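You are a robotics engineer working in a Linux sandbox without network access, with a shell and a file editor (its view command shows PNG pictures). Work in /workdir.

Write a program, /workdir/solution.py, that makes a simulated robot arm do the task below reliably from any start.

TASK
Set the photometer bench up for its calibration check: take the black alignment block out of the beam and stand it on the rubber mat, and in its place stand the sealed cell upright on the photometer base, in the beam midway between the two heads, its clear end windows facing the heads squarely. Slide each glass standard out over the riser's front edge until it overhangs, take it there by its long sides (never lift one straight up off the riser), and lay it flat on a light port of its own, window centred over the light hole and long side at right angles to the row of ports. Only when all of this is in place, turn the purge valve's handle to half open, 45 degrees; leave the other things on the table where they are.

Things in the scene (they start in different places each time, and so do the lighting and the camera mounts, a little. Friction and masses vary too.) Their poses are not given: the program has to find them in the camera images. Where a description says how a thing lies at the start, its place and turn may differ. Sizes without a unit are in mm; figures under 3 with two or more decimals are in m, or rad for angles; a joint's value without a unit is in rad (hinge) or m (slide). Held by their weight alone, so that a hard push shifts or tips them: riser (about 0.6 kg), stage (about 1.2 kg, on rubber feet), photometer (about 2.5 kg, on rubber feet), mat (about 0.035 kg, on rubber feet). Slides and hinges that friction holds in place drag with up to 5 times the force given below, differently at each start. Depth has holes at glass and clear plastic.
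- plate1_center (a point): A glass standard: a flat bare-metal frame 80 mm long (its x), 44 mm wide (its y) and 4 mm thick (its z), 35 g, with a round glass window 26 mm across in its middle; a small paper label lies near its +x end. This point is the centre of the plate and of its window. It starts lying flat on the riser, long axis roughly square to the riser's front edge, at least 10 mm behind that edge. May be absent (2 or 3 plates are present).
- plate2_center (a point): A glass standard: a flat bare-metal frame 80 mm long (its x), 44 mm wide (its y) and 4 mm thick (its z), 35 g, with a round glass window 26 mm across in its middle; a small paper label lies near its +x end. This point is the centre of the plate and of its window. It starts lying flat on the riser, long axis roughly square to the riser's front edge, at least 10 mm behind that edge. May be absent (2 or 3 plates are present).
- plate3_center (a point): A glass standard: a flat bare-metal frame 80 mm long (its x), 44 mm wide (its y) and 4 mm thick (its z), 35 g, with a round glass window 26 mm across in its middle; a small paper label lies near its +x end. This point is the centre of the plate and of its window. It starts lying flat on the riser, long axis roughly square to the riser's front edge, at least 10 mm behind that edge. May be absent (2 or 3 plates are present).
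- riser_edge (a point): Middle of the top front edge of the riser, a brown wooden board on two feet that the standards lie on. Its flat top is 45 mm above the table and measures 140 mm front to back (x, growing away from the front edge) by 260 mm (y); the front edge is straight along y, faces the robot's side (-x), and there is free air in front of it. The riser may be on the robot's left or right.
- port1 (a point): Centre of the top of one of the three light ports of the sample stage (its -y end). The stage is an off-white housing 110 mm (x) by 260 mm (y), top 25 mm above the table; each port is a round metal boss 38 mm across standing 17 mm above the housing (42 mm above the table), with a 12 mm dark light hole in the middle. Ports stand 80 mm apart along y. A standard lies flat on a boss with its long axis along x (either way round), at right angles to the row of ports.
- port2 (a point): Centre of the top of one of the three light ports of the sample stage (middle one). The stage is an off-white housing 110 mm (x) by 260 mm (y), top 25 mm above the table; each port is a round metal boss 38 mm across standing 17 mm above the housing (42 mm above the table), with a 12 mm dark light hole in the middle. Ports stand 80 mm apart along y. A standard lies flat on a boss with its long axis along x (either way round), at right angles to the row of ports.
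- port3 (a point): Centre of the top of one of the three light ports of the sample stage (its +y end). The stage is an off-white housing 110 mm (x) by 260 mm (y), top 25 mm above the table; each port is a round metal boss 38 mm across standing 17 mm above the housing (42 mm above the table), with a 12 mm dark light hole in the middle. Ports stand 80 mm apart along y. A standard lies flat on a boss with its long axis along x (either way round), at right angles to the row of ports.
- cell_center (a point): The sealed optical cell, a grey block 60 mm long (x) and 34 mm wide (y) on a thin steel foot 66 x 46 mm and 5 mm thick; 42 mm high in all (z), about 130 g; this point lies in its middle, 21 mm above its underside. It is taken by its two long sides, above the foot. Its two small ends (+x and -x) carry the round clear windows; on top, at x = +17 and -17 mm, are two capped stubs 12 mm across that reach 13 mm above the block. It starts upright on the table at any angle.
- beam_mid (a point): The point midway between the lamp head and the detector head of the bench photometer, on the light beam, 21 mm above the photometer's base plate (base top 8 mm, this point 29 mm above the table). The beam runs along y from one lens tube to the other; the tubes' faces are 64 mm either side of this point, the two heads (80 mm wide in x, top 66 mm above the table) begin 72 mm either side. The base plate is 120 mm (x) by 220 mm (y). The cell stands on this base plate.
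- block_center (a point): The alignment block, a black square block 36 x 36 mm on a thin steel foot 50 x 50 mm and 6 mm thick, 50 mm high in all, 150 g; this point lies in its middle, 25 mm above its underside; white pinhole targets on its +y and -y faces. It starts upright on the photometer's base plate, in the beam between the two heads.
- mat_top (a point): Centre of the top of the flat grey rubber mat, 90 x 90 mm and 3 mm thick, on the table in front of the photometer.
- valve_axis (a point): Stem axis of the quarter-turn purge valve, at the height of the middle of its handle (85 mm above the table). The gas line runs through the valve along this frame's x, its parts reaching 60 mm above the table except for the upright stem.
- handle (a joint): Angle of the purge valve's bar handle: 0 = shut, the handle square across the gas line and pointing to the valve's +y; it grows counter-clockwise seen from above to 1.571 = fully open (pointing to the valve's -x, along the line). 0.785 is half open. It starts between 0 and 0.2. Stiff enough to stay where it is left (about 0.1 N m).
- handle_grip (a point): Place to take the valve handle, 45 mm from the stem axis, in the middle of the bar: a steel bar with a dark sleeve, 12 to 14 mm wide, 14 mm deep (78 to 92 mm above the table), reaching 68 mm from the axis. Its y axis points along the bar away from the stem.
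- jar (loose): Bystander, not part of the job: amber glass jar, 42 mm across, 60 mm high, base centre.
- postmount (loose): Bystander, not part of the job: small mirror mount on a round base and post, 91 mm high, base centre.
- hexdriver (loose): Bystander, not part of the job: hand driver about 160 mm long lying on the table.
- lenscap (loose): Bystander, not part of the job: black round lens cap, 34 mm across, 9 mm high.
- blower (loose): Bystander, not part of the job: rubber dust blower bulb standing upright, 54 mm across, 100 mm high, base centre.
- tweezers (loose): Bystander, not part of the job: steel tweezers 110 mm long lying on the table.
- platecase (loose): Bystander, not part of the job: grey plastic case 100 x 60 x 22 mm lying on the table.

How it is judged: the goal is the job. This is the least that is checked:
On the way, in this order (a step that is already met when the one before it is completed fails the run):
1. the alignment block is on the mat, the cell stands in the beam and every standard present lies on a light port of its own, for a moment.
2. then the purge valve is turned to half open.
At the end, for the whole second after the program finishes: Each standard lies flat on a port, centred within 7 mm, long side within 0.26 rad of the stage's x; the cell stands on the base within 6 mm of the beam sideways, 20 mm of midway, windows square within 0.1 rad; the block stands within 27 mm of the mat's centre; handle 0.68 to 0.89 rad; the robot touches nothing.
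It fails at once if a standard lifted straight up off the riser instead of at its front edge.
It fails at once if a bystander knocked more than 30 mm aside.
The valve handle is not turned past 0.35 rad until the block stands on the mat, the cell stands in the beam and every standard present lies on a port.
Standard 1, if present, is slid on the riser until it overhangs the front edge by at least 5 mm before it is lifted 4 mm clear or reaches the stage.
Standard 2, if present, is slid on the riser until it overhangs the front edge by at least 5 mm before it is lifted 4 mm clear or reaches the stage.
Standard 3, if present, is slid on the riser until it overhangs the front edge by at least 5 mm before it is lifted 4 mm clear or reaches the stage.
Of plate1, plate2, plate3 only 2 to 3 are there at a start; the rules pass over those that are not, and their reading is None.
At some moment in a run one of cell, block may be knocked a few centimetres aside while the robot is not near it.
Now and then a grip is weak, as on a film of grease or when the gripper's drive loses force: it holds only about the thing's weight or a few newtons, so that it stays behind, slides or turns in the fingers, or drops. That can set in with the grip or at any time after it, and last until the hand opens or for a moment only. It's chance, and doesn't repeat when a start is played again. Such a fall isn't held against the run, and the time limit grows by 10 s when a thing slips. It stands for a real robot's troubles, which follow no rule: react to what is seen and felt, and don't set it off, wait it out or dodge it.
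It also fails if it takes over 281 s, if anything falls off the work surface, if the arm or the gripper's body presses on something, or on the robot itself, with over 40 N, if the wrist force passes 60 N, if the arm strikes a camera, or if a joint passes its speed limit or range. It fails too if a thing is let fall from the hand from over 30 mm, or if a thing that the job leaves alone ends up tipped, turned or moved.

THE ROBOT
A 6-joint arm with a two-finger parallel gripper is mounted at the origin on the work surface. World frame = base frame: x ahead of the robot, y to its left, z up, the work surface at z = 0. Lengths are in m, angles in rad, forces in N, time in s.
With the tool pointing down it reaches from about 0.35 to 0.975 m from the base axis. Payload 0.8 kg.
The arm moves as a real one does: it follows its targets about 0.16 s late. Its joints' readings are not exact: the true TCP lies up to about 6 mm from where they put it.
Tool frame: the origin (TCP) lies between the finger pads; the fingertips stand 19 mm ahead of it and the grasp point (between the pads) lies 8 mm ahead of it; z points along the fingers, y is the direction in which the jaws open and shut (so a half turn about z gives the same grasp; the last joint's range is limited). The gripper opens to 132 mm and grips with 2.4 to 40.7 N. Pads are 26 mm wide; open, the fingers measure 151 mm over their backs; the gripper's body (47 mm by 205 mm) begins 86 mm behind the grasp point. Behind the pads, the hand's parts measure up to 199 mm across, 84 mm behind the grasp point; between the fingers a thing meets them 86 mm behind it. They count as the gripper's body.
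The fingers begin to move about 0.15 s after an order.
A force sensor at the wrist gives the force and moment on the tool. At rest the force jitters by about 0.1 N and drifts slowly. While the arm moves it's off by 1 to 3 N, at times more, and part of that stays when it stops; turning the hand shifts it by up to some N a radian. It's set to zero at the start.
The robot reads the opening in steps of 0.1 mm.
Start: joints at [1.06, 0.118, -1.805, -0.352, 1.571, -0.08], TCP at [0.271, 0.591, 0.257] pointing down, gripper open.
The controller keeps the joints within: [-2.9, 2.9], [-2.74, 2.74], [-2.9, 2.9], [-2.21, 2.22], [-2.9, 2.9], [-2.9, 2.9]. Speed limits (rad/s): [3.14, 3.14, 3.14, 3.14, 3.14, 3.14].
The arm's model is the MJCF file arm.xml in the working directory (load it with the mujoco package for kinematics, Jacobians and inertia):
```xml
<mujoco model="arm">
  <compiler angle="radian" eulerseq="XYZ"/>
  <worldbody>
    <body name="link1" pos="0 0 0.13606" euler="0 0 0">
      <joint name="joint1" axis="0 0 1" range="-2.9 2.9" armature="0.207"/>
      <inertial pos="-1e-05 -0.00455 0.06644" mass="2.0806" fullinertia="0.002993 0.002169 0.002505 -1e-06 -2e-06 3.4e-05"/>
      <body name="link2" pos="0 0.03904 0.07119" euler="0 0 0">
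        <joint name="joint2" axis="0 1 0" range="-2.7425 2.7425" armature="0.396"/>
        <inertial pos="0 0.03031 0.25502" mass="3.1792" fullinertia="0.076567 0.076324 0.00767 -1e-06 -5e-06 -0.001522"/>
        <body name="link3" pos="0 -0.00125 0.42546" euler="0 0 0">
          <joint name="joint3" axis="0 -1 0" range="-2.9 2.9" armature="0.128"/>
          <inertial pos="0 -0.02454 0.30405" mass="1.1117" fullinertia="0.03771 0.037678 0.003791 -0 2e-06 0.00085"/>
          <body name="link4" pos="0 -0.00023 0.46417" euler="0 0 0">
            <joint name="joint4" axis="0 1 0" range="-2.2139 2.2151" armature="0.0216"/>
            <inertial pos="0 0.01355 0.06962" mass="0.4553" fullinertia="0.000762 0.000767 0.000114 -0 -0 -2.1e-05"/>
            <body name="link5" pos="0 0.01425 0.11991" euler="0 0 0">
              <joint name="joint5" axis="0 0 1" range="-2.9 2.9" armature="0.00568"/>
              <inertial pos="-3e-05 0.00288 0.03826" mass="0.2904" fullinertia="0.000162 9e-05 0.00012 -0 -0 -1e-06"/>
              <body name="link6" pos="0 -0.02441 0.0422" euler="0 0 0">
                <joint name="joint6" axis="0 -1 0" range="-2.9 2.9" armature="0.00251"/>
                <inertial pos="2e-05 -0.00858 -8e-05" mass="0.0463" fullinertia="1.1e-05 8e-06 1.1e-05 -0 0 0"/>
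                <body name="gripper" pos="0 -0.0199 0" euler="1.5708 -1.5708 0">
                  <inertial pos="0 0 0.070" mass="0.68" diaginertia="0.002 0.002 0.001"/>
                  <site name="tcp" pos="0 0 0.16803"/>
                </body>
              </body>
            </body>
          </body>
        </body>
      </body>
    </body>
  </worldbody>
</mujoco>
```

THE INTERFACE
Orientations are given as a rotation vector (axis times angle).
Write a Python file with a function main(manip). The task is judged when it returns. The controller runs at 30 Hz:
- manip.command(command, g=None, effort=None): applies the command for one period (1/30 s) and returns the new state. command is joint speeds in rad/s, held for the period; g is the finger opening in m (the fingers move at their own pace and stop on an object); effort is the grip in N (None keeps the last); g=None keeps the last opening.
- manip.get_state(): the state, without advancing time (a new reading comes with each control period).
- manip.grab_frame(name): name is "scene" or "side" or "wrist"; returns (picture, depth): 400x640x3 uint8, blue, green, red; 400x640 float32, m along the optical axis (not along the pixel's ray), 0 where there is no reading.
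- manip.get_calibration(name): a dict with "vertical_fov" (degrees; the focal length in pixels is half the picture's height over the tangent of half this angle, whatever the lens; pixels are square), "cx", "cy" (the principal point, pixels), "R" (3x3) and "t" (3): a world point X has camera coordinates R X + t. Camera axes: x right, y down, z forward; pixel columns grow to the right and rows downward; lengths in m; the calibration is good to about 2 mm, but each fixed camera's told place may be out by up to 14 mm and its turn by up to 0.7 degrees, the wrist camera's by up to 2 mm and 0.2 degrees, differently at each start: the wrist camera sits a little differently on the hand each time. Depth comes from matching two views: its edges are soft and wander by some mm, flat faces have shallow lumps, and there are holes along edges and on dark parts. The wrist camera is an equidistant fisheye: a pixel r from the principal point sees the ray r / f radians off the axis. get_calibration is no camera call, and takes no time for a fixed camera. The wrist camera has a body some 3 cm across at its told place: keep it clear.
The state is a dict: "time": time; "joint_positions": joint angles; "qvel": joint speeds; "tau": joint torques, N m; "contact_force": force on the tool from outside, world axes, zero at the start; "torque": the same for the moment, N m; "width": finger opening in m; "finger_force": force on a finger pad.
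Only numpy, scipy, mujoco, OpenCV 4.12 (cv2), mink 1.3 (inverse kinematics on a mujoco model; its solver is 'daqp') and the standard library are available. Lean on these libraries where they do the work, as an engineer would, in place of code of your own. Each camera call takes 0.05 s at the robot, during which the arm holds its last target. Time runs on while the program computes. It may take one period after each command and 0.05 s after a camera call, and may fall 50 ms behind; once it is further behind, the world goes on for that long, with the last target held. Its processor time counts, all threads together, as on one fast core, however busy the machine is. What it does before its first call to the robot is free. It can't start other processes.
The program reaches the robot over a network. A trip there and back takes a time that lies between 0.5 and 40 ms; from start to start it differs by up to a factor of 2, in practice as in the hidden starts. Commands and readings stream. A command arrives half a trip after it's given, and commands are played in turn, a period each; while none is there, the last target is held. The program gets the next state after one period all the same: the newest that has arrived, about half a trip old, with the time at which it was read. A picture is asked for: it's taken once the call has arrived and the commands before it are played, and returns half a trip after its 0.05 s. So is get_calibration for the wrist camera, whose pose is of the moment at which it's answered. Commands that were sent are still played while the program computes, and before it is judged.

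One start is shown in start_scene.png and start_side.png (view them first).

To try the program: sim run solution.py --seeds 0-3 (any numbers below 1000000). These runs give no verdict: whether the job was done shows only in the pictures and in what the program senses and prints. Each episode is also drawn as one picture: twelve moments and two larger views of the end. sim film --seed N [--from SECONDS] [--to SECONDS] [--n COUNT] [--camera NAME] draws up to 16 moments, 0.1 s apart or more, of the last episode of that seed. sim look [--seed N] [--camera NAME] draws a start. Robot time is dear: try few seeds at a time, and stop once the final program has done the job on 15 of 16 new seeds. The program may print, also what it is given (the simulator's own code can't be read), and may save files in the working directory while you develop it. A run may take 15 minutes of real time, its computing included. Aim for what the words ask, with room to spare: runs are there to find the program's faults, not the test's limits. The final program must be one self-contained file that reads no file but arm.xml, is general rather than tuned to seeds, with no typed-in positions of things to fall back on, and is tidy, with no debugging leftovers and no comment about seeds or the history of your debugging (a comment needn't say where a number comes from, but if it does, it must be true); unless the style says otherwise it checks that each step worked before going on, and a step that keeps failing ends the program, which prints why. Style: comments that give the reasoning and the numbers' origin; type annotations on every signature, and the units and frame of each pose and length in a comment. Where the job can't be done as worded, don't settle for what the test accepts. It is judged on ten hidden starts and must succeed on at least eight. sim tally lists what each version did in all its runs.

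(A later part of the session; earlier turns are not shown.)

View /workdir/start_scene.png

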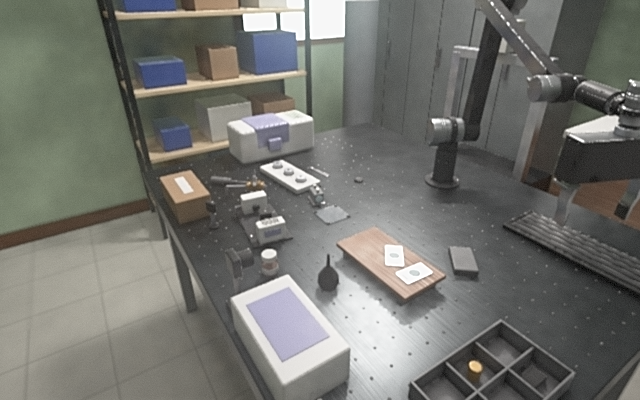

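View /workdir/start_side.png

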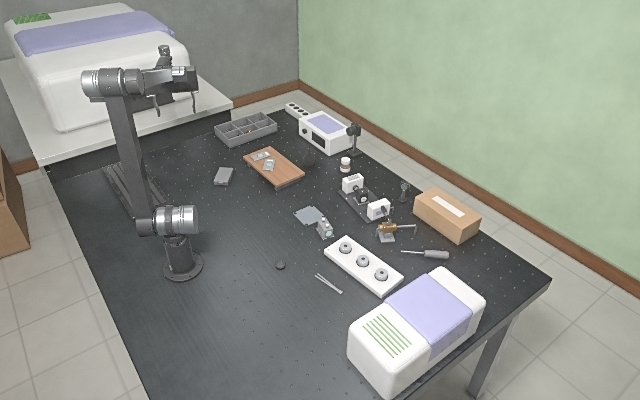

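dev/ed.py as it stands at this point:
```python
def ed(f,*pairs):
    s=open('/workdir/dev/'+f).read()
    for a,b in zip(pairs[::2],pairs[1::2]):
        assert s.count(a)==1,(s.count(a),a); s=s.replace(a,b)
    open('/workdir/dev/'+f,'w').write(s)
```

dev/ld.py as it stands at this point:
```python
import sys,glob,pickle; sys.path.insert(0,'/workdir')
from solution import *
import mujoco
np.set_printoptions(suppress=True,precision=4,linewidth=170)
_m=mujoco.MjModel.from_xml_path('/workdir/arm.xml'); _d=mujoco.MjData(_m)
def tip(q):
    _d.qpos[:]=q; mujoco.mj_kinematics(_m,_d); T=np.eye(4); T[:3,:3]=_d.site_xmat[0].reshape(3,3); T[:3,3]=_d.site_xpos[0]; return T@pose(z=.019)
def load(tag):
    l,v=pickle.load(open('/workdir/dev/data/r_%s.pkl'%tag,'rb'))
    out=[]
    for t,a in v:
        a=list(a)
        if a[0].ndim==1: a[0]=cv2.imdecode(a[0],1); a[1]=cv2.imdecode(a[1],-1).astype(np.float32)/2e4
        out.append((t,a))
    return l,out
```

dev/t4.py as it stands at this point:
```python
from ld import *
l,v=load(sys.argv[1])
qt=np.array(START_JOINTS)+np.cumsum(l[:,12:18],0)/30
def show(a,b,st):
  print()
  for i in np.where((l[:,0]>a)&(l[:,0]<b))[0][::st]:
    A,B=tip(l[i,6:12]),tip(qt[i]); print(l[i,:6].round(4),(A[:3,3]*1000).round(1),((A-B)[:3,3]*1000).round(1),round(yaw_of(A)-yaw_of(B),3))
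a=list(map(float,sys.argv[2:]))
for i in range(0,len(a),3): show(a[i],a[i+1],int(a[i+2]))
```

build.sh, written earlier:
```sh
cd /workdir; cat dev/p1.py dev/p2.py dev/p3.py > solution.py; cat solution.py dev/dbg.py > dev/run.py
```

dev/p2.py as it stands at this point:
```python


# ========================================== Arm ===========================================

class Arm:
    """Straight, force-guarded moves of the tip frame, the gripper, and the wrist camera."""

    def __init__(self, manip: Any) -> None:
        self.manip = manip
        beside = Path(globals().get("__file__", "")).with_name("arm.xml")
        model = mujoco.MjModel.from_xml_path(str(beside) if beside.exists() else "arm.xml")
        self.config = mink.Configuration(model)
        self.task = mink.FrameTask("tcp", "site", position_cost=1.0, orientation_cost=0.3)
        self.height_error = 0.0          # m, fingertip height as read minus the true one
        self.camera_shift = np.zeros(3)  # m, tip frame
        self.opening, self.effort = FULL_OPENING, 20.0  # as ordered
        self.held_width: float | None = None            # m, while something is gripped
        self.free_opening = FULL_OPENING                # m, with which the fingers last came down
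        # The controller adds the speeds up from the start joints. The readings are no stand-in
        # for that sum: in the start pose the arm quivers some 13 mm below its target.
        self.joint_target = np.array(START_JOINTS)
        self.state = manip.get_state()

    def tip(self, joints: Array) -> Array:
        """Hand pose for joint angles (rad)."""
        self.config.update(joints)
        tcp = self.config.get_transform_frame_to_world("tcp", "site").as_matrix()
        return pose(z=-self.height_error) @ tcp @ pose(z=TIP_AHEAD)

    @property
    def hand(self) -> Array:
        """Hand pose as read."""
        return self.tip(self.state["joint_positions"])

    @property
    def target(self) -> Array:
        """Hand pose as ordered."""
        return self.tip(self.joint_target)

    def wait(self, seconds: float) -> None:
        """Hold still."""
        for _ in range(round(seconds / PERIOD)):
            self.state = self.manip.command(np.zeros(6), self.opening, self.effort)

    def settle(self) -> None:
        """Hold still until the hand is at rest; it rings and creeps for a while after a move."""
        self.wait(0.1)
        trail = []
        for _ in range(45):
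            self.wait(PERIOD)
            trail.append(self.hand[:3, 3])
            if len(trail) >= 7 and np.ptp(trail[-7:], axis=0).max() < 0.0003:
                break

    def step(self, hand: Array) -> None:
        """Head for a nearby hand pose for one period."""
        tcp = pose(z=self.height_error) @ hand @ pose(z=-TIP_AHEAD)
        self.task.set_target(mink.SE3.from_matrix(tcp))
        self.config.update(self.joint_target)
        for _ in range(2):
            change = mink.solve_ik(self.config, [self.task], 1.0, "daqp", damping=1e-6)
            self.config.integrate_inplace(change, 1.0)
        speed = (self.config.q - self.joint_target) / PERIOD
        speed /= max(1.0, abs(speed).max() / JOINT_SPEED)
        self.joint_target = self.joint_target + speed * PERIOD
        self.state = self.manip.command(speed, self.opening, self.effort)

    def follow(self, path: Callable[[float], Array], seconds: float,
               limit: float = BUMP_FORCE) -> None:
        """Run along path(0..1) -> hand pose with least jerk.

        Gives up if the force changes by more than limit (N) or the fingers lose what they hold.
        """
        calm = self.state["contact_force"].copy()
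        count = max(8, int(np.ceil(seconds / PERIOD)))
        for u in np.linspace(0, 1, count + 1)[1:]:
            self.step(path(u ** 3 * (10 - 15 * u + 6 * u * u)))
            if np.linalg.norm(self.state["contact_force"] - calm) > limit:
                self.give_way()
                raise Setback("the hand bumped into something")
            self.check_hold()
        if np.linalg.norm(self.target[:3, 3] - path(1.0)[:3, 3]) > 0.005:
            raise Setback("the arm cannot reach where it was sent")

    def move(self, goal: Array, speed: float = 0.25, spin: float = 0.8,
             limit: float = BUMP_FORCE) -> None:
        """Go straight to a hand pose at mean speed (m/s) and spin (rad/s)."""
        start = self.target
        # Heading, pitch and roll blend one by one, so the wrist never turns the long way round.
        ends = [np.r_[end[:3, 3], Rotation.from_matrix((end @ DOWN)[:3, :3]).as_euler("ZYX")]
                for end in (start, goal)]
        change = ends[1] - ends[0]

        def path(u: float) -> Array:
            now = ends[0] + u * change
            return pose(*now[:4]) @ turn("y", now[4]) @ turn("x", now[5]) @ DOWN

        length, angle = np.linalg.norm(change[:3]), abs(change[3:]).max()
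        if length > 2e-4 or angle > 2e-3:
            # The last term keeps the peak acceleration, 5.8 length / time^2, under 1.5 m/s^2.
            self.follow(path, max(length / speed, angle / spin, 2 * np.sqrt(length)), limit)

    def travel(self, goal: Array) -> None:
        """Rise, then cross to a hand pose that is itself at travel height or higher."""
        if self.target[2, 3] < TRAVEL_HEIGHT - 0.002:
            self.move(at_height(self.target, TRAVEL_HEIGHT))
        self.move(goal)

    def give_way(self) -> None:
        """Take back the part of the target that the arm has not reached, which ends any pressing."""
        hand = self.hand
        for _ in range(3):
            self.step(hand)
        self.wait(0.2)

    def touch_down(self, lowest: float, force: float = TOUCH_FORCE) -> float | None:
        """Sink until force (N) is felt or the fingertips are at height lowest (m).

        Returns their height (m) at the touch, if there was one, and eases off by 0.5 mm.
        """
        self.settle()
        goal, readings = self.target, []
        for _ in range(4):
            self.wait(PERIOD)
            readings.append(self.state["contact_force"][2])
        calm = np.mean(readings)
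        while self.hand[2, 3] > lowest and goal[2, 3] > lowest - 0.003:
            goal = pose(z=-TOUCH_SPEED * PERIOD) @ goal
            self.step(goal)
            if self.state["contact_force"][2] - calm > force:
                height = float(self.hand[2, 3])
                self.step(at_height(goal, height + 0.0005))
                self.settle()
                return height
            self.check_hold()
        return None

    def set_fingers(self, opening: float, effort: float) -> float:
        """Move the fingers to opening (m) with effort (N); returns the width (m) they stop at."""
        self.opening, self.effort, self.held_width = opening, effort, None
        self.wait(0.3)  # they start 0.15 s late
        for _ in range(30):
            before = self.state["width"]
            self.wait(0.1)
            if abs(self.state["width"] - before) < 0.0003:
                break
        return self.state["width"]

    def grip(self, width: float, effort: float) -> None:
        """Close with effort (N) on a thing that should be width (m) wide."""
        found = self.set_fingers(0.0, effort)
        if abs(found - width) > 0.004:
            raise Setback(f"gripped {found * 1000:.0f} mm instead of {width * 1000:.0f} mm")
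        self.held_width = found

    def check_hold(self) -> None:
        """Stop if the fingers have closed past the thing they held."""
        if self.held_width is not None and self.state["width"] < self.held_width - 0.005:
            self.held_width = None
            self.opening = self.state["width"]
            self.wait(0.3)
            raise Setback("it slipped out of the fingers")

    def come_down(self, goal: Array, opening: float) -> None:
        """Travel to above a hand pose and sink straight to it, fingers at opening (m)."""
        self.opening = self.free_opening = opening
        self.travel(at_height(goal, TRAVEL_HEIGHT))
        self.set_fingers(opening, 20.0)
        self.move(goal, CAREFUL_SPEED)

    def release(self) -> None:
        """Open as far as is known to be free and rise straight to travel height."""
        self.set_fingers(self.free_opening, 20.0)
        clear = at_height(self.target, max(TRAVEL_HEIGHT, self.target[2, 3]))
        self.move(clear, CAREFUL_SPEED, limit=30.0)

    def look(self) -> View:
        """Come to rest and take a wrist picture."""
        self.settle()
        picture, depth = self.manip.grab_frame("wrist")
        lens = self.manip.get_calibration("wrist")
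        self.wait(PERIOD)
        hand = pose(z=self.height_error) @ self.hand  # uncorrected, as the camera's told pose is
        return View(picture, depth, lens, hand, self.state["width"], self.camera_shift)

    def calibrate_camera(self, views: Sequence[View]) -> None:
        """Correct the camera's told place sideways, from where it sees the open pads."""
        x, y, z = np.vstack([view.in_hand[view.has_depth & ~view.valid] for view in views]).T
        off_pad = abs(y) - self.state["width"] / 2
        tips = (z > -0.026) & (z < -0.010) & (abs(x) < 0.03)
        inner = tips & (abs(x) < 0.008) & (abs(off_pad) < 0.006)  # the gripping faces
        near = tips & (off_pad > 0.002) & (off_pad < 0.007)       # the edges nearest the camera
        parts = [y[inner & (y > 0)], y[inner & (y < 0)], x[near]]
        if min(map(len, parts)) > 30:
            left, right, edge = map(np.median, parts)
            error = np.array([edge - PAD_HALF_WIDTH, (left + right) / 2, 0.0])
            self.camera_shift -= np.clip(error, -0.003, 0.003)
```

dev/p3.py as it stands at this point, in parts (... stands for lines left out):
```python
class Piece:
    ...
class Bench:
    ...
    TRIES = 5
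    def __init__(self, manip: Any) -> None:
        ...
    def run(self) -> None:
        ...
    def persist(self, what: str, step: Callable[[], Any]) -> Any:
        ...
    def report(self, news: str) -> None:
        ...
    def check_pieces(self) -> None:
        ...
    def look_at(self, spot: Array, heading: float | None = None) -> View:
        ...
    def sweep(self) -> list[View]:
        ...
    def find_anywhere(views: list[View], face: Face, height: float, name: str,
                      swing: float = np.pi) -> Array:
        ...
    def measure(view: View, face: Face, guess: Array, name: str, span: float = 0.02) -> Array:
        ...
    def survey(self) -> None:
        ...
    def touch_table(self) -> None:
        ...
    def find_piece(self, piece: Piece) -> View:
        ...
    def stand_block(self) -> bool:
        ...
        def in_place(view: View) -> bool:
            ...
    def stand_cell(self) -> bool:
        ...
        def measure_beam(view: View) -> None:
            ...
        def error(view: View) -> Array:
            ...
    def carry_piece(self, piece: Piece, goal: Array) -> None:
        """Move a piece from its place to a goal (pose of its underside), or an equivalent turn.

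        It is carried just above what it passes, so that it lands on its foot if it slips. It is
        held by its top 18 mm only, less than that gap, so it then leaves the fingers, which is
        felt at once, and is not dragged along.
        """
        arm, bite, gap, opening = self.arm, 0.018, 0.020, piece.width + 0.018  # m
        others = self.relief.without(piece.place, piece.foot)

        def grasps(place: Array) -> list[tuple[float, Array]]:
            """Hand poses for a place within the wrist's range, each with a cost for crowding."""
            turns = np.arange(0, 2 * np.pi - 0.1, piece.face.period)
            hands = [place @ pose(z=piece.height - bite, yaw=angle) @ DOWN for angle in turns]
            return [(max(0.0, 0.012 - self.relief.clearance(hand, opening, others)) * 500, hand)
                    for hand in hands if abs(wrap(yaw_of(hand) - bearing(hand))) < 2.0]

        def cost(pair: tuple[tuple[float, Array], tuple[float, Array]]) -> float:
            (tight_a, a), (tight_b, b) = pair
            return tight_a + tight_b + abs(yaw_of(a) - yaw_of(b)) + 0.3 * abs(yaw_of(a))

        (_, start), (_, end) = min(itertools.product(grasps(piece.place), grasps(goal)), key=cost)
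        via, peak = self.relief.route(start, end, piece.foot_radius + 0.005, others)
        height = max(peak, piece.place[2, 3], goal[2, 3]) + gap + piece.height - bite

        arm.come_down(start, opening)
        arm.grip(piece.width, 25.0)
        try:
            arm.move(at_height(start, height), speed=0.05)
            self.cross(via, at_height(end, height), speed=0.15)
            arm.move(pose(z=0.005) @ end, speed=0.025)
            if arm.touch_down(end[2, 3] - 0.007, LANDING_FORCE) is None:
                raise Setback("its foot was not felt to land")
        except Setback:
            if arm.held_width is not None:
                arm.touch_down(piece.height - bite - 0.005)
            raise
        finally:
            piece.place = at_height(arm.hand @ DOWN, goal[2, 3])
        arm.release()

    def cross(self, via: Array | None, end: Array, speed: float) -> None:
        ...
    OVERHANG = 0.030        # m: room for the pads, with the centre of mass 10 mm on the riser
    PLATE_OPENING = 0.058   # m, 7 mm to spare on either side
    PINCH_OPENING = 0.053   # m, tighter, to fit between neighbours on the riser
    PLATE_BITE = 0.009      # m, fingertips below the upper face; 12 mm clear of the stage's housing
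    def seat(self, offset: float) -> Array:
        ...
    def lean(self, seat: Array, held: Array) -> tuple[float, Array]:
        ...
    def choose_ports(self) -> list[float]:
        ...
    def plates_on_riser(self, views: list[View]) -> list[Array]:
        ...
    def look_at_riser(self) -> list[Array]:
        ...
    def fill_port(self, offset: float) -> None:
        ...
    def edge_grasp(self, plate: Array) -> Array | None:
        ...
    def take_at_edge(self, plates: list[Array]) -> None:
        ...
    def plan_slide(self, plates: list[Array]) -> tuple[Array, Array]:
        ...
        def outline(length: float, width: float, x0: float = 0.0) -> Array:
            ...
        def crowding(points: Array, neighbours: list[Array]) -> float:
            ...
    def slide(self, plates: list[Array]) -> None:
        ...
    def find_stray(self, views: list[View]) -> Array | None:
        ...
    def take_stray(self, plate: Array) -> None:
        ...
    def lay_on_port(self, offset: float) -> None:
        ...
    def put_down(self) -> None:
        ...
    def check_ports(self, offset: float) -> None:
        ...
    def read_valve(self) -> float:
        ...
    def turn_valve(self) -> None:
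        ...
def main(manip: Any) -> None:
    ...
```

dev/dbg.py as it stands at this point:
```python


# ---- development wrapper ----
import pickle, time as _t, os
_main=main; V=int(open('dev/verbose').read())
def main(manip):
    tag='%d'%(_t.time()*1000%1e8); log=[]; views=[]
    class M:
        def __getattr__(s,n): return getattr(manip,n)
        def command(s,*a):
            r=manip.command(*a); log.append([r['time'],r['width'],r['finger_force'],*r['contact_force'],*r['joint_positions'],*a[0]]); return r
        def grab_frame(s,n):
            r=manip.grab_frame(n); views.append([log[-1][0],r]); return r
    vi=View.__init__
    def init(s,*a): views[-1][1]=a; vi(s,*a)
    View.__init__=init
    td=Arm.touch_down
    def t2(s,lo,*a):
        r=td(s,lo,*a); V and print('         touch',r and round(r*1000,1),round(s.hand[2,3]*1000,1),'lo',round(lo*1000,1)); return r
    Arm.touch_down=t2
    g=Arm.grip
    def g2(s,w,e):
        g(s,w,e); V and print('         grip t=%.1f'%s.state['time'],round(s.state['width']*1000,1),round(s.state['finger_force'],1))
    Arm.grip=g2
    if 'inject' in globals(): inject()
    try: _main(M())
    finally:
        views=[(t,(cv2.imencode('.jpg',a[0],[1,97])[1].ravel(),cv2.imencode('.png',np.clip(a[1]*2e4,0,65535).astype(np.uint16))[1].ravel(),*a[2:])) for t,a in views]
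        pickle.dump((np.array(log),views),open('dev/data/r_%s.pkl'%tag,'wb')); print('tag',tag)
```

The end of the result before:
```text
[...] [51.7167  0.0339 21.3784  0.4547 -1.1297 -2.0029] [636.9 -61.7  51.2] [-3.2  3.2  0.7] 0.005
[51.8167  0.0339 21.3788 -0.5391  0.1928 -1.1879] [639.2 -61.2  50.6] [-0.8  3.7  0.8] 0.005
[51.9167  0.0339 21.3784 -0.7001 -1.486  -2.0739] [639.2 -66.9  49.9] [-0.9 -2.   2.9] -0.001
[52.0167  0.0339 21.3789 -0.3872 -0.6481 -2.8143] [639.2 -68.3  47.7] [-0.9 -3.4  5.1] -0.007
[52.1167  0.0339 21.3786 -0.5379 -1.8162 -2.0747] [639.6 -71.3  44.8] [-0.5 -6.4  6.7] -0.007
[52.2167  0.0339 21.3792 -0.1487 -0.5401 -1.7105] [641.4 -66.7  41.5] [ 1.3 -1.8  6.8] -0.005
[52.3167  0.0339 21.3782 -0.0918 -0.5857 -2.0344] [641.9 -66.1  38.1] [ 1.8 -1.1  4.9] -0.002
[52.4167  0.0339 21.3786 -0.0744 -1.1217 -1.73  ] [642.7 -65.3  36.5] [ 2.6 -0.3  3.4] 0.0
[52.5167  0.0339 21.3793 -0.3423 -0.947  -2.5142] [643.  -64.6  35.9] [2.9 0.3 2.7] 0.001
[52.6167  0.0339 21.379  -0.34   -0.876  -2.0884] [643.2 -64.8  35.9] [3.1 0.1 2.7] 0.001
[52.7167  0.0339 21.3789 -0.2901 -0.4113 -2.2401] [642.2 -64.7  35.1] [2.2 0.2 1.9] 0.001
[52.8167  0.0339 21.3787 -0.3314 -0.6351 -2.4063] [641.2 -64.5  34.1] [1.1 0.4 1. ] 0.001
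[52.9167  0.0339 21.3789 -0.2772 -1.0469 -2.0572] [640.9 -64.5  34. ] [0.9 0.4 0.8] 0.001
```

```bash
cd /workdir/dev; python3 - <<'E'
from ed import ed
ed('p2.py','''            # The last term keeps the peak acceleration, 5.8 length / time^2, under 1.5 m/s^2.
            self.follow(path, max(length / speed, angle / spin, 2 * np.sqrt(length)), limit)''','''            # The last term keeps the peak acceleration, 5.8 length / time^2, under 0.65 m/s^2.
            self.follow(path, max(length / speed, angle / spin, 3 * np.sqrt(length)), limit)''')
ed('p3.py',"speed=0.15)","speed=0.12)","arm.move(at_height(start, height), speed=0.05)","arm.move(at_height(start, height), speed=0.03)")
ed('dbg.py',"            r=manip.command(*a);","            if FAULT['n']>0: FAULT['n']-=1; a=(a[0],FAULT['g'],a[2])\n            elif FAULT['when'] and FAULT['when'](): FAULT['when']=None; FAULT['n']=FAULT['len']; print('   >>> fault at %.1f'%log[-1][0])\n            r=manip.command(*a);",
"_main=main;","FAULT=dict(n=0,when=None)\n_main=main;",
"print('tag',tag)","L=np.array(log); k=(L[:,1]>.02)&(L[:,2]>0.5); print('tag',tag)")
E
cat > inj.py <<'E'

def inject():
    plan=list(PLAN); lay=Bench.lay_on_port; cp=Bench.carry_piece
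    def arm_fault(b,kind,off=None):
        a=b.arm; h0=a.hand
        w={'lift':lambda:a.hand[2,3]>h0[2,3]+0.012,'high':lambda:a.hand[2,3]>0.09,'mid':lambda:apart(a.hand,h0)>0.25,'early':lambda:apart(a.hand,h0)>0.1,
           'stage':lambda:apart(a.hand,b.seat(off))<0.06,'low':lambda:apart(a.hand,b.seat(off))<0.04 and a.hand[2,3]<0.07}[kind[0]]
        FAULT.update(when=w,g=a.state['width']+kind[1],len=kind[2])
    def lay2(b,off):
        if plan and len(b.filled)==3-len(plan)-(3-len(PLAN)): arm_fault(b,plan.pop(0),off)
        return lay(b,off)
    Bench.lay_on_port=lay2
    pp=list(PIECES)
    def cp2(b,p,g):
        if p.name in pp:
            pp.remove(p.name); a=b.arm
            FAULT.update(when=lambda:a.held_width is not None and apart(a.hand,p.place)>0.07,g=p.width+.004,len=8)
        return cp(b,p,g)
    Bench.carry_piece=cp2
E
cat > mkinj.sh <<'E'
cd /workdir; sh dev/build.sh; (cat dev/run.py; echo "PLAN=$2; PIECES=$3"; cat dev/inj.py) > dev/inj_$1.py
E
sh mkinj.sh a "[('mid',.004,8),('stage',.004,8)]" "['block','cell']"; sh mkinj.sh b "[('high',.004,8),('mid',.0004,4)]" "[]"; cd ..; echo 0 > dev/verbose; sim run dev/inj_a.py --seeds 15 & sleep 3; sim run dev/inj_b.py --seeds 16; wait
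```

```text
seed 16: ran (99.42 s, 1.64 s of it while the program computed)
  peaks (forces smoothed over 0.04 s; joint_speed as a share of its limit): {'wrist_N': 8.85, 'joint_speed': 0.48}
  printed:
      10.2 s  found everything, with 2 standards
      33.4 s  block on the mat, 1.1 mm off centre
      53.0 s  cell in the beam, off by 1.7 mm across, -1.4 mm along, -0.001 rad
      63.6 s  could not lay a standard on its port: a finger came down on a standard
      71.8 s  could not lay a standard on its port: a finger came down on a standard
      80.1 s  could not lay a standard on its port: a finger came down on a standard
      88.3 s  could not lay a standard on its port: a finger came down on a standard
      96.5 s  could not lay a standard on its port: a finger came down on a standard
      98.0 s  stopped: could not lay a standard on its port in 5 tries: a finger came down on a standard
    tag 17351478
seed 16 drawn, picture: /workdir/pics/film_30_16.png
1 run
seed 15: ran (104.8 s, 2.31 s of it while the program computed)
  peaks (forces smoothed over 0.04 s; joint_speed as a share of its limit): {'wrist_N': 10.16, 'joint_speed': 0.48}
  printed:
      10.2 s  could not survey the bench: the valve is not to be seen
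      19.6 s  found everything, with 3 standards
       >>> fault at 36.8
      37.6 s  could not stand the block on the mat: it slipped out of the fingers
      55.9 s  block on the mat, 3.3 mm off centre
       >>> fault at 67.4
      68.2 s  could not stand the cell in the beam: it slipped out of the fingers
      76.4 s  could not stand the cell in the beam: gripped 44 mm instead of 34 mm
      85.0 s  could not stand the cell in the beam: gripped 44 mm instead of 34 mm
      93.4 s  could not stand the cell in the beam: gripped 44 mm instead of 34 mm
     101.5 s  could not stand the cell in the beam: gripped 44 mm instead of 34 mm
     103.4 s  stopped: could not stand the cell in the beam in 5 tries: gripped 44 mm instead of 34 mm
    tag 17349702
seed 15 drawn, picture: /workdir/pics/film_29_15.png
1 run
```

```bash
cd /workdir/dev; cat > sh.py <<'E'
from ld import *
ims=[]
for a in sys.argv[1:]:
    tag,ts=a.split(':'); l,v=load(tag)
    for t in ts.split(','):
        tt,x=min(v,key=lambda e:abs(e[0]-float(t))); im=x[0].copy(); cv2.putText(im,'%s %.1f'%(tag,tt),(5,390),0,.6,(0,255,255)); ims.append(im)
if len(ims)%2: ims.append(0*ims[0])
cv2.imwrite('a.png',cv2.resize(np.vstack([np.hstack(ims[i:i+2]) for i in range(0,len(ims),2)]),None,fx=1.4,fy=1.4,interpolation=cv2.INTER_CUBIC))
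E
python3 sh.py 17351478:58,66 17349702:5,45,71,80; python3 t4.py 17351478 61 63.7 3;  python3 t4.py 17349702 66.8 68.5 2
```

View /workdir/dev/a.png

```text

[61.0083  0.053   0.     -0.7626  0.3296 -1.5014] [ 490.3 -489.4   93.5] [ 1.1 -2.5 20.6] -0.001
[61.1083  0.053   0.     -2.1084 -0.6904 -1.1463] [ 489.5 -488.5   79.7] [ 0.3 -1.6 17.7] -0.001
[61.2083  0.053   0.     -1.3094  0.6957 -1.1216] [ 489.1 -488.    67.8] [-0.2 -1.1 13.6] -0.001
[61.3083  0.053   0.     -0.9302  0.8688 -1.63  ] [ 488.7 -487.5   58.3] [-0.5 -0.7  8.3] -0.001
[61.4083  0.053   0.     -1.8612 -0.0272 -1.155 ] [ 488.6 -487.6   52.7] [-0.6 -0.7  3.8] -0.001
[61.5083  0.053   0.     -1.7078  0.1944 -1.2008] [ 489.  -487.4   50.3] [-0.2 -0.5  1.4] -0.001
[61.6083  0.053   0.     -1.6021  0.3287 -1.0415] [ 489.4 -487.4   49.8] [ 0.2 -0.5  0.9] -0.0
[61.7083  0.053   0.     -1.3216  0.2439 -0.8723] [ 489.6 -487.3   49.7] [ 0.3 -0.4  0.8] 0.0
[61.8083  0.053   0.     -1.5625  0.0694 -0.7676] [ 489.5 -487.1   49.5] [ 0.3 -0.3  0.6] 0.0
[61.9083  0.053   0.     -1.311   0.0635 -0.8524] [ 489.5 -487.    49.3] [ 0.3 -0.2  0.4] 0.0
[62.0083  0.053   0.     -1.3337  0.179  -0.9298] [ 489.4 -487.    49.2] [ 0.2 -0.1  0.3] 0.0
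[62.1083  0.053   0.     -1.5908  0.2506 -0.7928] [ 489.4 -487.    49.1] [ 0.2 -0.1  0.2] 0.0
[62.2083  0.053   0.     -1.3909  0.2311 -0.7446] [ 489.4 -487.    49.1] [ 0.2 -0.1  0.8] 0.0
[62.3083  0.053   0.     -1.6186  0.2035 -1.1698] [ 489.4 -487.    48.7] [ 0.2 -0.1  1. ] 0.0
[62.4083  0.053   0.     -1.6134  0.309  -0.9371] [ 489.4 -486.9   48.1] [ 0.1 -0.   1. ] 0.0
[62.5083  0.053   0.     -1.3548  0.1661 -0.8754] [ 489.4 -486.9   47.5] [ 0.1 -0.   1. ] 0.0
[62.6083  0.053   0.     -1.2047  0.3822 -0.9728] [ 489.4 -486.8   46.9] [0.2 0.  1. ] 0.0
[62.7083  0.053   0.     -1.2329  0.2392 -0.8641] [ 489.4 -486.9   46.3] [0.2 0.  1. ] 0.0
[62.8083  0.053   0.     -1.4775  0.4269 -0.6194] [ 489.4 -487.    45.8] [ 0.2 -0.1  1.2] 0.0
[62.9083  0.053   0.     -1.3247  0.5873 -0.1828] [ 489.5 -487.5   45.7] [ 0.3 -0.6  1.6] -0.0
[63.0083  0.053   0.     -1.6335  0.5978  0.2437] [ 489.9 -487.7   45.6] [ 0.7 -0.9  2.2] -0.003
[63.1083  0.053   0.     -1.8394  0.8558  1.0781] [ 490.1 -488.1   45.5] [ 0.8 -1.2  2.6] -0.003
[63.2083  0.053   0.     -2.1391  0.559   1.7813] [ 490.3 -488.5   45.4] [ 1.1 -1.6  3.1] -0.002
[63.3083  0.053   0.     -1.9214  0.6423  2.5762] [ 490.3 -488.6   45.3] [ 1.1 -1.7 -0.6] -0.002
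[63.4083  0.053   0.     -2.1214  0.8187  3.1928] [ 490.1 -488.5   45.4] [ 0.9 -1.6 -0.5] -0.001
[63.5083  0.053   0.     -2.0505  1.0105  4.1478] [ 490.  -488.4   45.4] [ 0.8 -1.6 -0.5] -0.0
[63.6083  0.053   0.     -2.1223  0.9055  4.6358] [ 489.9 -488.3   45.5] [ 0.7 -1.5 -0.4] -0.0

[66.8167  0.0339 24.982  -0.415  -1.218  -2.404 ] [ 500.  -129.3   98. ] [-4.6 -2.5  2.5] 0.011
[66.8833  0.0339 24.9821  0.3163 -1.9981 -2.504 ] [ 501.3 -129.9   97.1] [-8.  -5.4  1.7] 0.012
[66.95    0.0339 24.9823 -0.2394 -2.368  -1.7871] [ 503.6 -130.6   96.6] [-11.8  -9.3   1.1] 0.016
[67.0167  0.0339 24.982  -1.8795 -1.9692 -0.4956] [ 508.6 -127.4   96.2] [-14.5  -9.8   0.8] 0.02
[67.0833  0.0339 24.9818 -0.961  -1.5756 -2.4578] [ 515.  -123.4   96. ] [-17.2 -10.2   0.6] 0.026
[67.15    0.0339 24.9819 -0.4522 -2.6193 -2.5784] [ 522.1 -120.1   95.8] [-20.3 -12.    0.4] 0.032
[67.2167  0.0339 24.9818 -0.6116 -2.9827 -2.3288] [ 530.8 -116.    95.7] [-23.  -13.5   0.3] 0.036
[67.2833  0.0339 24.9819 -0.6036 -2.1629 -2.2446] [ 540.8 -110.9   95.7] [-25.2 -14.5   0.3] 0.041
[67.35    0.0339 24.9817 -1.0492 -1.5528 -2.0018] [ 551.8 -105.6   95.7] [-27.1 -15.6   0.3] 0.044
[67.4167  0.0339 24.9815 -0.5461 -1.0106 -2.0047] [563.7 -99.7  95.7] [-28.3 -16.2   0.3] 0.047
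[67.4833  0.0339 24.9818 -0.7674 -1.3981 -1.9841] [576.3 -93.5  95.7] [-29.  -16.5   0.3] 0.048
[67.55    0.0339 24.9824  0.0027 -2.3745 -2.8563] [589.2 -87.2  95.7] [-29.1 -16.6   0.2] 0.049
[67.6167  0.0346  0.     -0.5455 -1.4533 -2.0065] [602.4 -80.6  95.7] [-28.5 -16.3   0.3] 0.048
[67.6833  0.0372  0.      0.5171 -0.6613  0.5817] [616.5 -74.5  97. ] [-26.2 -16.    1.6] 0.046
[67.75    0.0378  0.     -0.135  -0.9248  0.4135] [629.7 -68.2  97.7] [-23.9 -15.    2.3] 0.044
[67.8167  0.0379  0.      1.2149 -1.5338 -0.4395] [641.2 -61.7  97.4] [-22.  -13.3   2. ] 0.04
[67.8833  0.0372  0.     -0.5424 -1.2396 -0.0886] [652.1 -55.2  97.1] [-19.5 -11.    1.7] 0.036
[67.95    0.0282  0.     -0.1867 -1.5058  0.335 ] [662.1 -49.3  97.1] [-16.4  -8.5   1.7] 0.031
[68.0167  0.0156  0.      0.2841 -1.3834  0.1098] [670.7 -44.6  97.2] [-7.8 -3.8  1.8] 0.018
[68.0833  0.0045  0.      0.5749 -1.7313 -1.5937] [676.1 -40.1  97.3] [-2.4  0.7  1.8] 0.011
[68.15    0.0076  0.     -0.0793 -1.3474 -0.7825] [678.3 -36.2  96.7] [-0.2  4.7  1.3] 0.011
[68.2167  0.019   0.     -0.7882 -0.2288 -1.0201] [678.8 -32.5  96. ] [0.3 8.3 0.6] 0.012
[68.2833  0.0259  0.      0.0467 -1.6772 -1.2924] [678.6 -36.4  95.6] [0.1 4.4 0.2] 0.008
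[68.35    0.0277  0.     -0.7463 -1.9248 -1.3975] [678.4 -40.6  95.7] [-0.1  0.2  0.3] 0.003
[68.4167  0.0289  0.     -0.4744 -1.7136 -0.9529] [678.7 -40.9  95.8] [ 0.2 -0.   0.4] -0.001
[68.4833  0.038   0.     -0.2293 -1.68   -0.8771] [678.4 -43.9  95.7] [-0.1 -3.1  0.3] -0.004
```

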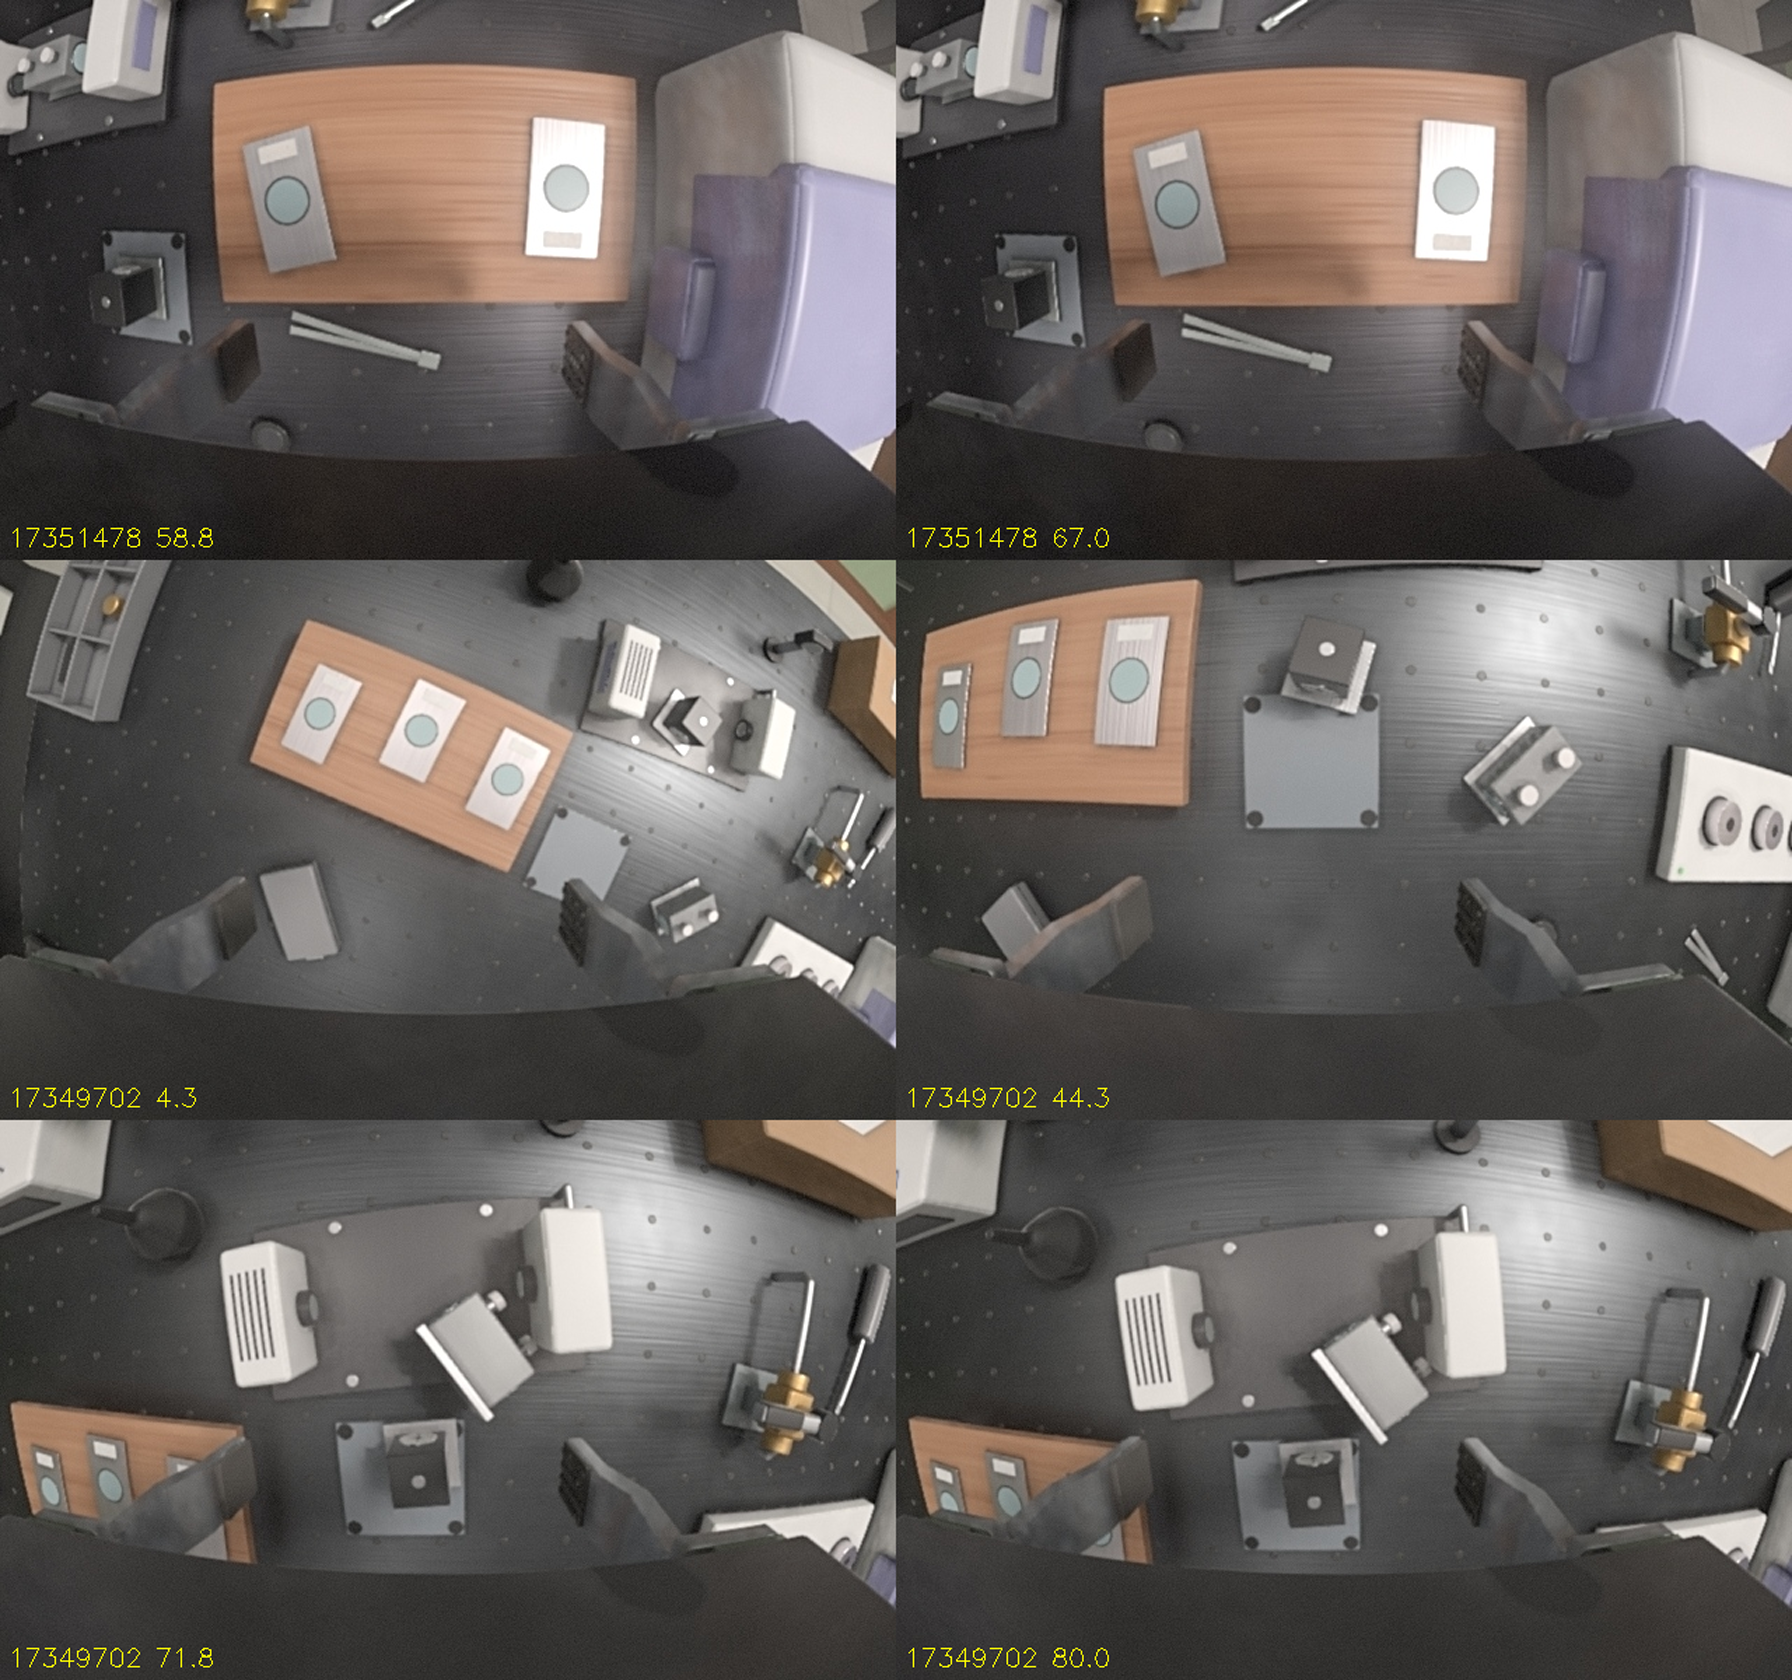

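```bash
cd /workdir/dev; cat > t5.py <<'E'
from ld import *
l,v=load('17349702'); R=Relief()
for t,a in v:
    if t<64: V=View(*a); R.add(V); last=V
c,s=locate([last],CELL,pose(.5,-.13,.046),(.05,.05)); print(c[:3,3],s)
o=R.without(c,box(.066,.046)); print(R.route(c,pose(.678,-.04),.046,o))
k=cv2.getStructuringElement(2,(25,25)); sw=cv2.dilate(o.astype(np.float32),k)
f=lambda h: cv2.resize(cv2.applyColorMap(np.clip(h[60:220,120:330][::-1,::-1]/.1*255,0,255).astype(np.uint8),cv2.COLORMAP_TURBO),None,fx=4,fy=4,interpolation=0)
bare=(cv2.medianBlur(R.height,3)<.0028)&R.seen
cv2.imwrite('a.png',np.vstack([np.hstack([f(o),f(sw)]),np.hstack([f(bare*.05),f(R.height*10)])]))
for fn in glob.glob('data/r_*'):
    try: l,v=load(fn[7:-4])
    except: continue
    Vs=[View(*a) for t,a in v[:5]]; out=[]
    for f,z in [(HANDLE,.092),(CELL,.042),(MAT,.003)]:
        g,s=search(Vs,f,pose(.57,0,z),(.24,.52)); g,s=refine(Vs,f,g); ff=Face(f.shape,f.radius,f.band,f.period)
        g2,s2=search(Vs,f,pose(.57,0,z),(.24,.52),others=[g@pose(x,y) for x in(-.03,0,.03) for y in (-.03,0,.03)]); out+= [round(s,2),round(s2,2),g2[:2,3].round(2)]
    print(fn,*out)
E
python3 t5.py
```

View /workdir/dev/a.png

```text
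[ 0.4923 -0.1268  0.046 ] 0.8927554488182068
(array([ 0.498, -0.13 ]), 0.054463163018226624)
data/r_16740077.pkl 0.74 0.49 [0.8  0.37] 0.8 0.6 [ 0.43 -0.46] 0.88 0.16 [0.67 0.26]
data/r_16740171.pkl 0.64 0.48 [0.8  0.38] 0.7 0.57 [ 0.43 -0.48] 0.82 0.13 [ 0.62 -0.21]
data/r_17351478.pkl 0.62 0.5 [0.8  0.37] 0.88 0.55 [0.57 0.39] 0.89 0.17 [ 0.38 -0.36]
data/r_16117477.pkl 0.75 0.5 [0.8  0.37] 0.87 0.55 [ 0.43 -0.24] 0.86 0.2 [ 0.33 -0.28]
data/r_16740064.pkl 0.66 0.49 [0.8  0.37] 0.83 0.6 [0.43 0.43] 0.88 0.16 [0.66 0.18]
data/r_17349702.pkl 0.63 0.45 [0.8  0.37] 0.8 0.59 [ 0.46 -0.48] 0.81 0.14 [ 0.61 -0.32]
data/r_16740076.pkl 0.72 0.48 [0.8  0.38] 0.78 0.59 [ 0.47 -0.45] 0.84 0.12 [ 0.33 -0.29]
```

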